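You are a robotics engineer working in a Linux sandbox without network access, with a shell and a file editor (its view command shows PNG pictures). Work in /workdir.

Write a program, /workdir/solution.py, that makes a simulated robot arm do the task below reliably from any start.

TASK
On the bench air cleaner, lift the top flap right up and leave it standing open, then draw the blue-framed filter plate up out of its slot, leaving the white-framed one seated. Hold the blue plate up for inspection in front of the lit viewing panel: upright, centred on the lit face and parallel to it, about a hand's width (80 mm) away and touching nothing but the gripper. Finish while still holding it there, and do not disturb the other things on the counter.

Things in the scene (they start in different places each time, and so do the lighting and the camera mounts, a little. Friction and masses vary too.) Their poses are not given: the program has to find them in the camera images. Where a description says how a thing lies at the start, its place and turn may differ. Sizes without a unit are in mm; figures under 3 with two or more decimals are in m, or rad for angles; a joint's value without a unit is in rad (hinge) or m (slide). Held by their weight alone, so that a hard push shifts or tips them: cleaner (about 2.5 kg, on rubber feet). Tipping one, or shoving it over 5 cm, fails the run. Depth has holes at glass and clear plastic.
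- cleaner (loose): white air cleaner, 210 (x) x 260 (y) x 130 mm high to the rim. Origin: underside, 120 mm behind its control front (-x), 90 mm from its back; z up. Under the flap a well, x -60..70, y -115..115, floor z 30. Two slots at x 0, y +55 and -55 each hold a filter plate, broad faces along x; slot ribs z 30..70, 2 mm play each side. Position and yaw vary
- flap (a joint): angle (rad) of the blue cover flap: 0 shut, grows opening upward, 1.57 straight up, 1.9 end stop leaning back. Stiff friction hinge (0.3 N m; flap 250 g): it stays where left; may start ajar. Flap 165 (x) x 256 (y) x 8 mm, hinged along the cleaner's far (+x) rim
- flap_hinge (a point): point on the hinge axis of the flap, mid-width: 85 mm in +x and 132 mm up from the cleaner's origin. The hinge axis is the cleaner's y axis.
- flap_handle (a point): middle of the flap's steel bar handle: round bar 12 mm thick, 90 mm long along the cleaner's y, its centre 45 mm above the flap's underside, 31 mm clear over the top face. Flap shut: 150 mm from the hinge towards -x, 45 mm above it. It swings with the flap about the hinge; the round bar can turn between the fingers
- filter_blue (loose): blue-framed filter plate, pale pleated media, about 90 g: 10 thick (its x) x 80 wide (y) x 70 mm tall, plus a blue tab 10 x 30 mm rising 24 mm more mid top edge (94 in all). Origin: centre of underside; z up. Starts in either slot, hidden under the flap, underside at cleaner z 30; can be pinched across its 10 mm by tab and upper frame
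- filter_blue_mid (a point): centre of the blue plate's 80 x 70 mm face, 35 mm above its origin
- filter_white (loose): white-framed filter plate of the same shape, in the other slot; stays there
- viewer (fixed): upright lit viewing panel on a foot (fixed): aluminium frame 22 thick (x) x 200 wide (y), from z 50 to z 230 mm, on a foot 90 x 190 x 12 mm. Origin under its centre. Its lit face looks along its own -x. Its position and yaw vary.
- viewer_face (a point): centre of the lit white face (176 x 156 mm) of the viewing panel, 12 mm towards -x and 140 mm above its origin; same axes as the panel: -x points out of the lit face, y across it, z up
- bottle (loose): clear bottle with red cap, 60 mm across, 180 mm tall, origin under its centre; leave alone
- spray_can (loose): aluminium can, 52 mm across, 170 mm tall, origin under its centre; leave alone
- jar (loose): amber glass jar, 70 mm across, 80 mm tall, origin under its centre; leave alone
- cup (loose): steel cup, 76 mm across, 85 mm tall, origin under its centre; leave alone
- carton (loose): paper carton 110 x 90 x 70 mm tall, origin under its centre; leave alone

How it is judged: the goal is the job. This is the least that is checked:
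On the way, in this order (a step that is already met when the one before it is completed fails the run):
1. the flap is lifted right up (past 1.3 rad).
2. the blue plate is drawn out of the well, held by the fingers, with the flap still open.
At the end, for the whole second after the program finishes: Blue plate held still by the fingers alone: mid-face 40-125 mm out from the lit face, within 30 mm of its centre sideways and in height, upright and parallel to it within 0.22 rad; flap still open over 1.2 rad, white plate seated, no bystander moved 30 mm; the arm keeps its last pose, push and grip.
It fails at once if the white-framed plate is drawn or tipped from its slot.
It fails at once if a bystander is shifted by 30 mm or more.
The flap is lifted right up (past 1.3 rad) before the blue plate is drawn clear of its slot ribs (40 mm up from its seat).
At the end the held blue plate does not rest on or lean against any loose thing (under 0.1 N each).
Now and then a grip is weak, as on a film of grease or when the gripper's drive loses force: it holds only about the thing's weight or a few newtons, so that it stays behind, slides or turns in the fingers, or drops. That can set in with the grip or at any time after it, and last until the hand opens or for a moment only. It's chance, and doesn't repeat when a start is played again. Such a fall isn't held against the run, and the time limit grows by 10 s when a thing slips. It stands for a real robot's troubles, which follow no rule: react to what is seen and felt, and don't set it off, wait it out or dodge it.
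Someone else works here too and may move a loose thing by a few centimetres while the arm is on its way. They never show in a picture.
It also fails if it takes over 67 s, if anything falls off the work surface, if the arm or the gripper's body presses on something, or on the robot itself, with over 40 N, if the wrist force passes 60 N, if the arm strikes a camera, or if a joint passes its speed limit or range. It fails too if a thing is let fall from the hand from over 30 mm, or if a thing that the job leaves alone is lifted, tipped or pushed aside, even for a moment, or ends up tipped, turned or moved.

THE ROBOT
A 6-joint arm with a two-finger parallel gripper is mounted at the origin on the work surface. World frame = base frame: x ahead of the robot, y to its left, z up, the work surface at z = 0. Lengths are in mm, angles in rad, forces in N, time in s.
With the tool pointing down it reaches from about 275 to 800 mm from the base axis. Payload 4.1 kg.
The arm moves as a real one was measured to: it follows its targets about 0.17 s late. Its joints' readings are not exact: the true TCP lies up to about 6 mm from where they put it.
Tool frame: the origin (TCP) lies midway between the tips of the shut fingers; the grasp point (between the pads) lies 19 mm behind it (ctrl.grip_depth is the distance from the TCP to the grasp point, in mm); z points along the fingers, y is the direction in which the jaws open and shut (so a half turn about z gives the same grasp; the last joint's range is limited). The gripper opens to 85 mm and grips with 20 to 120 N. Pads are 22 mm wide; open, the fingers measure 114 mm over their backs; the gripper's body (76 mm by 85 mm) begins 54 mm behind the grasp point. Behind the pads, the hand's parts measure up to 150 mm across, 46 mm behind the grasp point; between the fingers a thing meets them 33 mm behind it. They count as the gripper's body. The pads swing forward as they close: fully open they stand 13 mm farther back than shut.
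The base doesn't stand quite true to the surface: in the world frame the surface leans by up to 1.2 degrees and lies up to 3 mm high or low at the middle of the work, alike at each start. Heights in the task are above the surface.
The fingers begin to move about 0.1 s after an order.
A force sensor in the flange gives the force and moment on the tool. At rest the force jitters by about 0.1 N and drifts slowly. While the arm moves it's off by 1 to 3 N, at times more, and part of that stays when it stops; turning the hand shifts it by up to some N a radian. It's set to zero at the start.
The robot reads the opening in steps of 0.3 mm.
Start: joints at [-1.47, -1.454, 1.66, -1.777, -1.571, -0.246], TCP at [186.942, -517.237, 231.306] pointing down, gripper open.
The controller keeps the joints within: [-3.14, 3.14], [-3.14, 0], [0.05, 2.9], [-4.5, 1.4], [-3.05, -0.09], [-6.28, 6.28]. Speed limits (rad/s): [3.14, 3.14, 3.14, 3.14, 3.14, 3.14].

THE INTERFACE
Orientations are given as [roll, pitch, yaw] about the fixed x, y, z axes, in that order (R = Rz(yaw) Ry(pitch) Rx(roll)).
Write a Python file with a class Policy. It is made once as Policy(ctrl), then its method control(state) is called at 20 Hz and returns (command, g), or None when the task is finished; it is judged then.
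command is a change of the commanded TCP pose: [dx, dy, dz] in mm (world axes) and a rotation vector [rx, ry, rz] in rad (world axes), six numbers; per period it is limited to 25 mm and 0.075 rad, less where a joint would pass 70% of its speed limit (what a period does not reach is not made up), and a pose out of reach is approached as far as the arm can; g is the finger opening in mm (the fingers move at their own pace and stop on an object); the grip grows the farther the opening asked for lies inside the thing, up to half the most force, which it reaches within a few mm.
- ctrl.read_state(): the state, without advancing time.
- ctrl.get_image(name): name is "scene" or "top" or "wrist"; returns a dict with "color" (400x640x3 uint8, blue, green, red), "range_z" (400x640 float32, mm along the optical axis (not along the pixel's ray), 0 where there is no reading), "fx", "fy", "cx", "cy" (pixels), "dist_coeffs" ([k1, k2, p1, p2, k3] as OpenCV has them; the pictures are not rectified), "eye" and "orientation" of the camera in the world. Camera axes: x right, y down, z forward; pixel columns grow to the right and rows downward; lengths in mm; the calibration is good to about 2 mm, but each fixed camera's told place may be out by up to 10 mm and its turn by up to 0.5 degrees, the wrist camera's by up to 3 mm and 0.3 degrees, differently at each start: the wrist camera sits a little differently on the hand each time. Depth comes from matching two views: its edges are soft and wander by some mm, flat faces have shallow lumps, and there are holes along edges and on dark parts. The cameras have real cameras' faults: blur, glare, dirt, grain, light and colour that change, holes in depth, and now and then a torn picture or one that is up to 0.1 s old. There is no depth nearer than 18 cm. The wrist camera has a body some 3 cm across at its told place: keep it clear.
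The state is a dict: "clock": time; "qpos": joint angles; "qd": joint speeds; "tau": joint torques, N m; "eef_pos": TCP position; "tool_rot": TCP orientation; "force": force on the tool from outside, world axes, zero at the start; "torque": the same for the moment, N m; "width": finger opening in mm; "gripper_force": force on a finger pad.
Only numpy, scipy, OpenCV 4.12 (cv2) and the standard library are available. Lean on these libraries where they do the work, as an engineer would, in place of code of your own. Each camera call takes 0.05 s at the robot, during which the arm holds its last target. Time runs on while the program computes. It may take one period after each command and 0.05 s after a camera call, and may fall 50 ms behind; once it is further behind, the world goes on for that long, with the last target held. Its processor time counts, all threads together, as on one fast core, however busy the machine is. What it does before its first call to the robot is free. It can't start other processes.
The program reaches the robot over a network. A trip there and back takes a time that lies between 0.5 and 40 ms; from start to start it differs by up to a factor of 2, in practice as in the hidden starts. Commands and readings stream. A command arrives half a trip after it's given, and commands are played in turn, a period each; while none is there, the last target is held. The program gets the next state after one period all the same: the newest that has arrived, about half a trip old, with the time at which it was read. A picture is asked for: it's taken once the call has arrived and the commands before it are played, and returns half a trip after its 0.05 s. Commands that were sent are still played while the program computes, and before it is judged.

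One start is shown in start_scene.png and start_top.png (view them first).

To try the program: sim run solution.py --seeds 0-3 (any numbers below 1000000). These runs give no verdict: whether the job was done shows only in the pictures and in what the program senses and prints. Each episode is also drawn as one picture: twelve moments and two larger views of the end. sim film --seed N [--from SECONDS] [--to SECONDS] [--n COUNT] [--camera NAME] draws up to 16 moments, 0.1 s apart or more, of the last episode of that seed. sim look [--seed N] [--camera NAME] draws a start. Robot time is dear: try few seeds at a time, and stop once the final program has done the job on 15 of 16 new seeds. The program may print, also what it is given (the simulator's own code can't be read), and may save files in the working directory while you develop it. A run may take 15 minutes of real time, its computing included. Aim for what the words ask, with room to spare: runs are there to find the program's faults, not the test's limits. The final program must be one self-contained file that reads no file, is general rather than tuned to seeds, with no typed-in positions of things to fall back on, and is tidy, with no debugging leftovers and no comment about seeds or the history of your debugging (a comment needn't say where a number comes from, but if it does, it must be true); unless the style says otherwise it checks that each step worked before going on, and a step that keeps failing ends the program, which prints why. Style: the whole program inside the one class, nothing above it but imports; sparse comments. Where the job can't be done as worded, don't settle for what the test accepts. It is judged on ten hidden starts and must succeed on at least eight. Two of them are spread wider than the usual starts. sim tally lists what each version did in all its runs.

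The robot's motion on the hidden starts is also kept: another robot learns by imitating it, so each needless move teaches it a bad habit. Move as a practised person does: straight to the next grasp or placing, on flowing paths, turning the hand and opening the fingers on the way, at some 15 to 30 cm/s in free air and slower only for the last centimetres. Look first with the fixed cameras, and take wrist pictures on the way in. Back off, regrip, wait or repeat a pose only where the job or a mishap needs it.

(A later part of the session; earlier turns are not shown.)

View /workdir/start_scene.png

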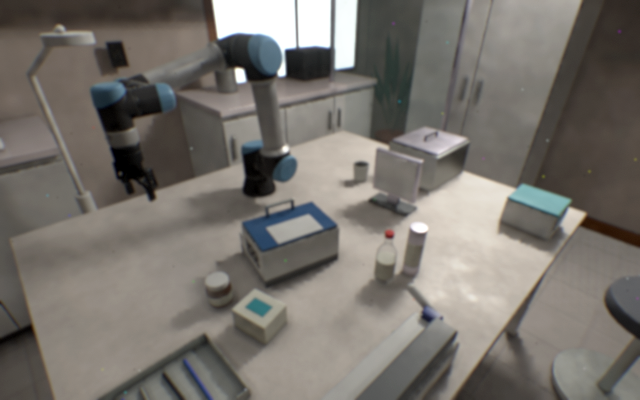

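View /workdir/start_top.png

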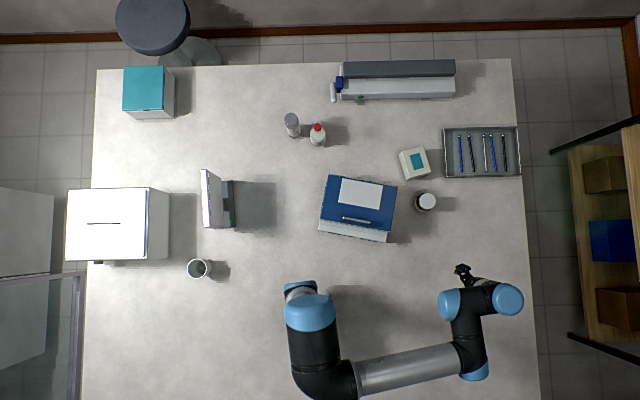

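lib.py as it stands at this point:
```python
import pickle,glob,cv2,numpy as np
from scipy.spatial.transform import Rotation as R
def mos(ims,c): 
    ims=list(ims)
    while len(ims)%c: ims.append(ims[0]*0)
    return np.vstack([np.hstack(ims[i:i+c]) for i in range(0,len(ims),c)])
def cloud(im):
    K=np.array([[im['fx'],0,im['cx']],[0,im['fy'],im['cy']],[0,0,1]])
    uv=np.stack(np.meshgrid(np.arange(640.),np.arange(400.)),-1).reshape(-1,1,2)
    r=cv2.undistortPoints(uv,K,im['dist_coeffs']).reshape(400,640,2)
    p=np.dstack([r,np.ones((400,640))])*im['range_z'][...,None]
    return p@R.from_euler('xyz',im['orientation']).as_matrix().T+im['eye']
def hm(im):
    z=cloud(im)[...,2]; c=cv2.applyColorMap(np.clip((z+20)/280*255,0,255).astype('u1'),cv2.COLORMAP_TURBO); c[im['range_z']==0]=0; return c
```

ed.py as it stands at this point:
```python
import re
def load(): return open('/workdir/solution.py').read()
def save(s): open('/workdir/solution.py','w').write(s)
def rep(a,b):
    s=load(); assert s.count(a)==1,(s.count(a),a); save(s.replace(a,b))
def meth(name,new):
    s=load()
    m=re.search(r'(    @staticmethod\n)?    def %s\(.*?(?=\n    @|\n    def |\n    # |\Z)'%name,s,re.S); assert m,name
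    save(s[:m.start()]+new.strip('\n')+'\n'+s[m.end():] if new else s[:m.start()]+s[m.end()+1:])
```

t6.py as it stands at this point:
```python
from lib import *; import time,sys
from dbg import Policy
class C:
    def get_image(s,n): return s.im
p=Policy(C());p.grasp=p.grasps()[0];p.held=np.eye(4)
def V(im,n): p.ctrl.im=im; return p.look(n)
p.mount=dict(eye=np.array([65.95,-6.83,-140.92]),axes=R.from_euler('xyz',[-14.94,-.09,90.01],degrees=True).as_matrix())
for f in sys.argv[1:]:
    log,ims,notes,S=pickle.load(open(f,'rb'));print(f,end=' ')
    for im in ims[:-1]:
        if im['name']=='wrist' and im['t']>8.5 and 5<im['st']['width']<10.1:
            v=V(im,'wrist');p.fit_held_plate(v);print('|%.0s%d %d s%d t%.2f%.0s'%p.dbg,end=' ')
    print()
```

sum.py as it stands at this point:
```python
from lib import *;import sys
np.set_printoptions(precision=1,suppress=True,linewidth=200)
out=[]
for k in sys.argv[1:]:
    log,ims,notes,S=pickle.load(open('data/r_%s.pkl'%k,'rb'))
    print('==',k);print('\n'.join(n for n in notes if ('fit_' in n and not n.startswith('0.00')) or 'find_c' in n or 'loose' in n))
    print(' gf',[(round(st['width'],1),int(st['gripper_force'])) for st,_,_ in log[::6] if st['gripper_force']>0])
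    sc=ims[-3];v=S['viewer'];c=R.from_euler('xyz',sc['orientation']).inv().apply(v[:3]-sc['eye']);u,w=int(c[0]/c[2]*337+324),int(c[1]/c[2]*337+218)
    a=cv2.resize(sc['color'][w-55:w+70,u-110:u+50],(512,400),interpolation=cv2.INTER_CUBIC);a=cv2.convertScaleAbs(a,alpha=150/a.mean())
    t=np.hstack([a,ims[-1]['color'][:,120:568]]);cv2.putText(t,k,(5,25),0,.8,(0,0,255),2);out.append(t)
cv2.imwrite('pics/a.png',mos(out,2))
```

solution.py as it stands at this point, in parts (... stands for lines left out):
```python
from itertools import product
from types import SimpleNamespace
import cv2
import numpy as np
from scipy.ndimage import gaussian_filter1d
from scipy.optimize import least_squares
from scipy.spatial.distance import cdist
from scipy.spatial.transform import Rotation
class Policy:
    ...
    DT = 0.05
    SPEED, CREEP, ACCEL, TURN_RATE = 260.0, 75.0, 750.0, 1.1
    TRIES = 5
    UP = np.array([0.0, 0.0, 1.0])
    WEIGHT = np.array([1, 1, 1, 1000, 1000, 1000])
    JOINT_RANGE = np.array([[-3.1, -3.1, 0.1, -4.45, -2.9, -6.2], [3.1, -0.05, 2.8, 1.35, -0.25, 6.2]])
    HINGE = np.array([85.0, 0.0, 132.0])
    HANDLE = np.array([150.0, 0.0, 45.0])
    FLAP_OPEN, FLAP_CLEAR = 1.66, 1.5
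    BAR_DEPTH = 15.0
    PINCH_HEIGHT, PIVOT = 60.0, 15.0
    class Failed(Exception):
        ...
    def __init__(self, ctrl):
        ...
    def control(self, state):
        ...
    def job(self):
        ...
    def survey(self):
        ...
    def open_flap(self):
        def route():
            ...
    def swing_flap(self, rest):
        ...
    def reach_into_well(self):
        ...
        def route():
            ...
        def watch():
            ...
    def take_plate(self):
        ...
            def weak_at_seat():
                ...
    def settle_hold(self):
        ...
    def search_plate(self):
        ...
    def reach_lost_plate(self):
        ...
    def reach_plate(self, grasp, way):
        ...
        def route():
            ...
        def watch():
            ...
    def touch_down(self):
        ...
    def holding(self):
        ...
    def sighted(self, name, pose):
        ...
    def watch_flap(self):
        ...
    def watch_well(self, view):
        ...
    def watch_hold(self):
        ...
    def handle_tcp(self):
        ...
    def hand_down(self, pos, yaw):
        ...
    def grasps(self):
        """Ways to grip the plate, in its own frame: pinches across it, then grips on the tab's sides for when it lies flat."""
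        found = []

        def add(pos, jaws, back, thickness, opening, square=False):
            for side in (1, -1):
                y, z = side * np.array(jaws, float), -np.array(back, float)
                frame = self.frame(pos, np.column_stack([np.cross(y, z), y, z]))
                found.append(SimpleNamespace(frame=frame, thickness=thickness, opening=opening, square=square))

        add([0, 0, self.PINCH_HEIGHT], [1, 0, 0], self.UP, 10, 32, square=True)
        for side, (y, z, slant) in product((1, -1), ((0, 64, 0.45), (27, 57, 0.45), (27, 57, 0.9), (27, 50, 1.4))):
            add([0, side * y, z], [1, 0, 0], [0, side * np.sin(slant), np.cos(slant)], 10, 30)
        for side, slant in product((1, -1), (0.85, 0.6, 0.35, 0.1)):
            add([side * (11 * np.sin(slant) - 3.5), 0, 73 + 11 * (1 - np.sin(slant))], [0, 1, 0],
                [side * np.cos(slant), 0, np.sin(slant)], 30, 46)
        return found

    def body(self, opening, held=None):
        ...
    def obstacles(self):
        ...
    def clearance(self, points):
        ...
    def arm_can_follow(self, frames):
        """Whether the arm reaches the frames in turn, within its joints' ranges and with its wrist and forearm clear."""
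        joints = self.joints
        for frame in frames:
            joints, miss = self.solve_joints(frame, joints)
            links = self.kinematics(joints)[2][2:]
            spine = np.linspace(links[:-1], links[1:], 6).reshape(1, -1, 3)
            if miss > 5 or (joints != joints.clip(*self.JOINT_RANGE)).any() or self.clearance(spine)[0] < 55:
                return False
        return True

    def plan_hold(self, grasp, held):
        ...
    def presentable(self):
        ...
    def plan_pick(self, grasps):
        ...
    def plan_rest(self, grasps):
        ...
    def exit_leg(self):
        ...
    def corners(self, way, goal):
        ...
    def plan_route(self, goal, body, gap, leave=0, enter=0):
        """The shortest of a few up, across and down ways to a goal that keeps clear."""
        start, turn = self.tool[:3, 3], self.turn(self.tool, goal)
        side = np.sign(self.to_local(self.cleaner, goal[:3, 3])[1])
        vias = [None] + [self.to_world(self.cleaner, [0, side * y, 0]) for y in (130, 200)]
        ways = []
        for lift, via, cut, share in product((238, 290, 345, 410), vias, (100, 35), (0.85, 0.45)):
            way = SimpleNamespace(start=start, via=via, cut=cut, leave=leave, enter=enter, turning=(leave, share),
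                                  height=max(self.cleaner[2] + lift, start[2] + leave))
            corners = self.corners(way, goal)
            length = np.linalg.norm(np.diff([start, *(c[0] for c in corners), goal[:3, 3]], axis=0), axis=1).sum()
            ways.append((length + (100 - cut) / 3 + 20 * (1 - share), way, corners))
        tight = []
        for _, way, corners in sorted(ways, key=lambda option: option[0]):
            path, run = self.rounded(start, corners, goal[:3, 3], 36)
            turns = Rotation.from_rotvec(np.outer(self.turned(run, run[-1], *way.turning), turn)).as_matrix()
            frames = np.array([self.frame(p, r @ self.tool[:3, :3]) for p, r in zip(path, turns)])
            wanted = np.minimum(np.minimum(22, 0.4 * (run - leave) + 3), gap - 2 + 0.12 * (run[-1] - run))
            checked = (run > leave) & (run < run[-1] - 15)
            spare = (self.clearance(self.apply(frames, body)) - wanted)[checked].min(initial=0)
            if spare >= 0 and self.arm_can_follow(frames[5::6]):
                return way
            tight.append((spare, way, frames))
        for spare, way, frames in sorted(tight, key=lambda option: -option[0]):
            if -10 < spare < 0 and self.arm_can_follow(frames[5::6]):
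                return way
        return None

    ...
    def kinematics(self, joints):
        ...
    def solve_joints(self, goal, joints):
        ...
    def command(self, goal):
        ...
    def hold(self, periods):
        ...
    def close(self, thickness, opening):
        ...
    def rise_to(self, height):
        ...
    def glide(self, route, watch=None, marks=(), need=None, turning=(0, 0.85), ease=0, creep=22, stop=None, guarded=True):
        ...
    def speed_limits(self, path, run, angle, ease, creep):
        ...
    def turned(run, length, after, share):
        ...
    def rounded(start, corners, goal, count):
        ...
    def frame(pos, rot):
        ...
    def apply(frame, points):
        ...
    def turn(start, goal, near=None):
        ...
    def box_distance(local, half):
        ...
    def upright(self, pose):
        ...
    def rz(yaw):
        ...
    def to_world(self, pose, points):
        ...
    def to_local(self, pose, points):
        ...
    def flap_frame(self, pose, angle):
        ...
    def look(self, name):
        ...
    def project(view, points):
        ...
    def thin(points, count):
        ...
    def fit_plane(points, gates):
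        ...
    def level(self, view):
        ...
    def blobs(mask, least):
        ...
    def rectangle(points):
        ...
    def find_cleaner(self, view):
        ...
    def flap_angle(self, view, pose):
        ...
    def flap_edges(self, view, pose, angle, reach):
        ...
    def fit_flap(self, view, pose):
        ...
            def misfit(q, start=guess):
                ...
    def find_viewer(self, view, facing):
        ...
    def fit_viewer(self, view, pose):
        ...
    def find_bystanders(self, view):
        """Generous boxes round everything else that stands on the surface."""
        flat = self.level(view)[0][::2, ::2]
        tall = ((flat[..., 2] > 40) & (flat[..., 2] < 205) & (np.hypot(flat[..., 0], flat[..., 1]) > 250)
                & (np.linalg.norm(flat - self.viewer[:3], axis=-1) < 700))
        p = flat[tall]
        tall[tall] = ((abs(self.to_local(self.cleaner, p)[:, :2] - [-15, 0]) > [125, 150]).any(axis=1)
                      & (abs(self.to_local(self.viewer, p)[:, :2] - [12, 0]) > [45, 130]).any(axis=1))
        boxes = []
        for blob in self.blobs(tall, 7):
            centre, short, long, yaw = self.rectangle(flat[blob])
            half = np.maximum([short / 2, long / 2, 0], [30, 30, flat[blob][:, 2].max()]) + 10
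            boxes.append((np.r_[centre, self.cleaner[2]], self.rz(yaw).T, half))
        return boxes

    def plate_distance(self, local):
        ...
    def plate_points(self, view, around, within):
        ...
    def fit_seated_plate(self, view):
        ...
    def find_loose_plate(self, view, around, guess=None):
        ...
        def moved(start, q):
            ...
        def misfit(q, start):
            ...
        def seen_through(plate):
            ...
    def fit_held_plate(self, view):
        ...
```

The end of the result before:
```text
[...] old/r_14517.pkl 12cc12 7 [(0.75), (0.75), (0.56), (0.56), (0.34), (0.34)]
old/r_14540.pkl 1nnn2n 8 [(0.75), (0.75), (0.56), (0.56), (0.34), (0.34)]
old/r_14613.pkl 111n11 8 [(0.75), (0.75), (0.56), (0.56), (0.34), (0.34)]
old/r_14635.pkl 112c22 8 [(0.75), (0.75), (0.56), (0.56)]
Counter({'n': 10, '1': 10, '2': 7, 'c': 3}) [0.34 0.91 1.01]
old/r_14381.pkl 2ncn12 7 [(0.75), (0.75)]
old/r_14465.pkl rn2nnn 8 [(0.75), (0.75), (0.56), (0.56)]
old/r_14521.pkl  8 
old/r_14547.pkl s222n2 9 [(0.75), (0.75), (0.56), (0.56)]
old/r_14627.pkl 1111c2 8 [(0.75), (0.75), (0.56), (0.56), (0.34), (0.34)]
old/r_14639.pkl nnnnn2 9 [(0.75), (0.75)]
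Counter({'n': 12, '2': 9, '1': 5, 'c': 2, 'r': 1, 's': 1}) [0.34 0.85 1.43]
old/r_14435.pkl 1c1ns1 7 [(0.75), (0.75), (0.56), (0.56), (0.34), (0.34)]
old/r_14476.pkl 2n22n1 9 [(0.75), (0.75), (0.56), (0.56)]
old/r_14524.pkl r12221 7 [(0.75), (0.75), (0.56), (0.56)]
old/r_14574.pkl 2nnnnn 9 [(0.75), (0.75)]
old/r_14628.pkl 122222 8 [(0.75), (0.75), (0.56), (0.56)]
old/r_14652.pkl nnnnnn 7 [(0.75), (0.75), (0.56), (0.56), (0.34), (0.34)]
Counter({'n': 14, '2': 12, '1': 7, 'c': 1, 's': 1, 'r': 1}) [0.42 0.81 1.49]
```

```bash
cd /workdir; cat > t7.py <<'E'
from lib import *
from solution import Policy
class C:
    def get_image(s,n): return s.im
o=[]
for f in sorted(glob.glob('old/r_*'))[::2][:12]:
    log,ims,notes,S=pickle.load(open(f,'rb'));p=Policy(C());p.cleaner,p.angle,p.viewer=S['cleaner'],S['angle'],S['viewer']
    p.ctrl.im=[i for i in ims if i['name']=='top'][0];v=p.look('top');c=v.color.copy()
    for ce,ax,h in p.find_bystanders(v):
        q=np.array([[1,1,1],[1,-1,1],[-1,-1,1],[-1,1,1]])*h@ax+ce;u,w=p.project(v,q);cv2.polylines(c,[np.c_[u,w].astype('i4')],True,(0,0,255));cv2.putText(c,'%d'%h[2],(int(u[0]),int(w[0])),0,.35,(0,120,0))
    o.append(c[40:320,60:520])
cv2.imwrite('pics/a.png',mos(o,4))
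E
python3 t7.py
```

View /workdir/pics/a.png

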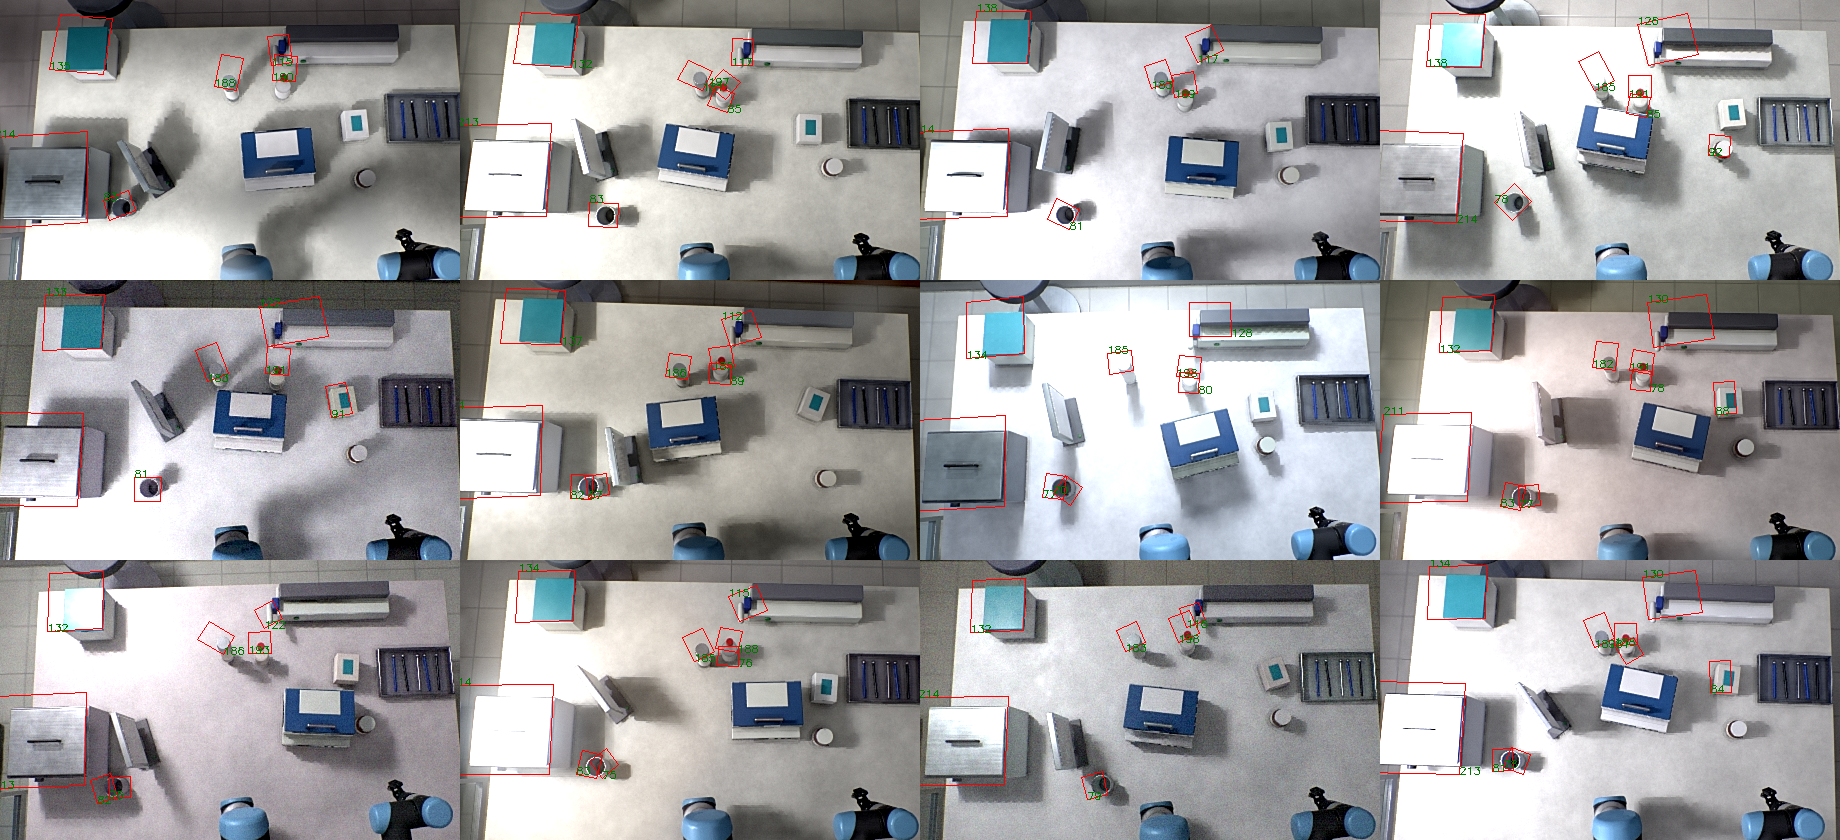

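```bash
cd /workdir; python3 - <<'E'
from ed import *
rep("tall = ((flat[..., 2] > 40) & (flat[..., 2] < 205) & (np.hypot(flat[..., 0], flat[..., 1]) > 250)\n                & (np.linalg.norm(flat - self.viewer[:3], axis=-1) < 700))",
"radius = np.hypot(flat[..., 0], flat[..., 1])\n        tall = (flat[..., 2] > 40) & (flat[..., 2] < 205) & (radius > 250) & (radius < 1000) & (flat[..., 0] > 0)")
rep('''        for side, slant in product((1, -1), (0.85, 0.6, 0.35, 0.1)):
            add([side * (11 * np.sin(slant) - 3.5), 0, 73 + 11 * (1 - np.sin(slant))], [0, 1, 0],''','''        for side, (slant, z) in product((1, -1), ((0.85, 76), (0.6, 78), (0.35, 81), (0, 85), (-0.4, 88))):
            add([side * (11 * abs(np.sin(slant)) - 3.5), 0, z], [0, 1, 0],''')
E
sed -e 's/^            if miss > 5 or/            if miss > 5 or (joints != joints.clip(*self.JOINT_RANGE)).any() or self.clearance(spine)[0] < 55: self.why=(round(miss,1), joints.round(1), self.clearance(spine)[0].round())\n&/' -e 's/^        for spare, way, frames in sorted(tight/        print("   route", leave, max(t[0] for t in tight), getattr(self,"why",0),self.joints); self.why=0\n&/' solution.py > dbg.py; sed -e 's/from solution/from dbg/' t5.py > t6.py; for i in 0 1 2 3; do OMP_NUM_THREADS=1 python3 t6.py $i > o$i.txt 2>&1 & done; wait; cat o[0-3].txt | sed 's/np.float64//g' | cut -c1-130 | grep -v '^old'
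```

```text
   route 40 0.0 ((0.0), array([-0.4, -1.1,  0.9, -0.5, -1.1,  6.7]), (60.0)) [-0.27 -1.22  2.15 -2.4  -0.98  4.52]
   route 40 0.0 ((0.0), array([-0.2, -1.1,  0.8, -0.4, -1. ,  6.4]), (60.0)) [-0.25 -1.39  2.39 -2.69 -1.24  5.1 ]
   route 40 -11.736811105691157 ((0.0), array([ 0. , -0.7,  1.6, -3.1, -1. , -3.7]), (1.0)) [ 0.17 -0.87  1.42 -2.12 -1.57  0.69]
   route 0 -1.147805344143265 ((0.0), array([-0.1, -0.7,  0.8, -0.7, -0.7,  3.6]), (50.0)) [ 0.09 -1.08  1.07 -1.56 -1.57  2.39]
   route 40 -7.052164721684548 ((0.0), array([ 0.4, -0.4,  0.4, -1.7, -1.6,  1.9]), (48.0)) [ 0.16 -0.88  1.43 -2.13 -1.57  1.67]
   route 0 -2.1682801226896142 ((0.0), array([-0.1, -0.7,  0.8, -0.7, -0.7,  3.6]), (50.0)) [ 0.04 -1.28  1.35 -1.64 -1.57  2.34]
   route 40 -11.314393721684166 ((0.8), array([ 0.4, -1.2,  2.3, -2.9, -2.1,  7.5]), (60.0)) [ 0.09 -1.12  1.85 -2.3  -1.57  3.77]
   route 0 0.0 ((0.0), array([-0.6, -1.6,  1.5, -1.1, -0.8,  7.2]), (60.0)) [ 0.2  -1.14  1.11 -1.2  -1.79  5.73]
   route 0 0.0 ((0.0), array([ 0. , -1.1,  0.7, -0.8, -1.5,  6.2]), (60.0)) [ 0.2  -1.14  1.11 -1.2  -1.79  5.73]
   route 0 -7.4098628491810725 ((0.0), array([-0.1, -0.9,  1.5, -1.8, -1.6, -0.1]), (2.0)) [-0.11 -1.47  1.58 -1.68 -1.57  2.19]
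   route 40 -2.5577905021270464 0 [-0.13 -1.16  2.15 -2.95 -1.5   2.96]
   route 0 -2.9404912203112072 ((0.0), array([-0.1, -0.9,  1.4, -1.2, -0.5,  3.9]), (51.0)) [ 0.13 -1.51  1.62 -1.68 -1.57  2.43]
   route 40 -2.9124940480433814 0 [ 0.5  -1.1   1.95 -2.34 -2.17  1.72]
   route 40 -7.879241264173869 0 [ 0.31 -0.84  1.32 -1.46 -1.62  3.07]
   route 40 -11.469908355118868 ((0.0), array([ 0.2, -0.8,  1.3, -1.8, -1.8,  5.5]), (35.0)) [ 0.32 -0.5   0.77 -1.13 -2.08  2.63]
Counter({'1': 14, '2': 11, 'n': 7, 'c': 3, 'r': 2, 's': 1}) [0.54 1.16 1.88]
   route 40 0.0 ((0.2), array([-0. , -1.1,  1.2, -1.1, -0.9,  6.2]), (60.0)) [ 0.06 -1.03  1.8  -2.17 -0.99  4.41]
   route 40 -10.489056884883713 ((0.2), array([ 0.2, -0.7,  1. , -1.6, -1.7, -0.4]), (47.0)) [ 0.27 -0.44  0.58 -1.16 -1.81  2.77]
   route 40 -4.818334589289883 ((20.1), array([ 0. , -0.4,  0.2, -0.5, -1.4,  3.3]), (60.0)) [ 0.15 -1.08  1.78 -2.27 -1.57  1.53]
   route 40 -3.05641023837849 ((20.1), array([ 0. , -0.4,  0.2, -0.5, -1.4,  3.3]), (60.0)) [ 0.59 -1.02  2.11 -2.88 -2.4   1.28]
   route 40 -3.9147513497062505 ((20.1), array([ 0. , -0.4,  0.2, -0.5, -1.4,  3.3]), (60.0)) [ 0.04 -0.96  1.59 -2.19 -1.57  3.32
   route 40 0.0 ((0.0), array([-0.5, -1. ,  0.7, -0.4, -1.1,  6.6]), (60.0)) [-0.38 -1.25  2.26 -2.65 -0.97  4.84]
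Counter({'2': 12, '1': 10, 'n': 5, 'c': 3}) [0.54 1.19 1.35]
   route 40 -1.2022334995726105 ((0.3), array([-0.1, -1.1,  1.5, -1.2, -0.5,  3.8]), (3.0)) [ 0.28 -1.03  1.71 -2.09 -1.94  2.  ]
   route 40 -10.605379414350487 ((0.2), array([-0.1, -1.1,  1.5, -1.2, -0.5,  3.8]), (3.0)) [ 0.54 -0.99  2.24 -3.36 -2.27  0.82]
   route 40 -14.384665113127612 ((5.4), array([ 0.2, -0.2,  0.2, -1.5, -1.6,  2.6]), (58.0)) [ 0.13 -0.9   1.48 -2.15 -1.57  2.94]
   route 40 -7.338358227684914 ((0.2), array([ 0.4, -1. ,  2.7, -4.2, -1.9,  6.6]), (60.0)) [ 0.1  -0.85  1.34 -1.73 -1.34  3.74]
   route 0 -2.3512730639425943 ((88.9), array([ 0.4, -0.4,  0.2, -0.5, -1.8,  2.9]), (60.0)) [ 0.22 -1.22  1.27 -1.62 -1.57  2.52]
   route 40 -10.184217213195474 0 [ 0.29 -1.08  2.2  -3.28 -1.71  3.35]
Counter({'2': 16, '1': 5, 'n': 4, 's': 2, 'c': 2, 'r': 1}) [0.9  1.46 2.52]
   route 40 -0.24869847128747757 ((26.0), array([ 0.3, -0.4,  0.2, -0.5, -1.8,  3. ]), (60.0)) [-0.2  -1.14  1.94 -2.34 -1.22  4.6
   route 40 -1.3158481486883247 ((26.0), array([ 0.3, -0.4,  0.2, -0.5, -1.8,  3. ]), (60.0)) [ 0.1  -0.96  2.46 -3.92 -1.52  3.1 
   route 40 0.0 ((0.0), array([-0.2, -1. ,  1. , -1.1, -1.1,  6.4]), (60.0)) [-0.23 -1.04  2.02 -2.9  -1.07  5.36]
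   route 40 -3.5591829523374336 ((32.7), array([ 0.2, -0.2,  0.2, -0.8, -2. ,  5.9]), (60.0)) [ 0.07 -0.88  1.61 -2.64 -1.35  2.59
   route 40 -8.276752005663859 ((0.0), array([-0.2, -0.8,  1. , -0.7, -0.7,  3.6]), (44.0)) [ 0.09 -0.85  1.33 -1.65 -1.54  3.21]
   route 40 -8.559960179415224 ((0.0), array([ 0.2, -1.1,  2.6, -3.7, -2.3,  7.1]), (60.0)) [-0.01 -1.12  1.97 -2.56 -1.2   5.08]
   route 40 -4.451474699551522 ((5.6), array([ 0.2, -0.2,  0.2, -0.8, -1.9, -0.3]), (60.0)) [ 0.2  -0.53  0.75 -1.25 -1.85  2.71]
Counter({'2': 17, 'n': 10, '1': 7, 'c': 2}) [0.78 1.37 1.81]
```

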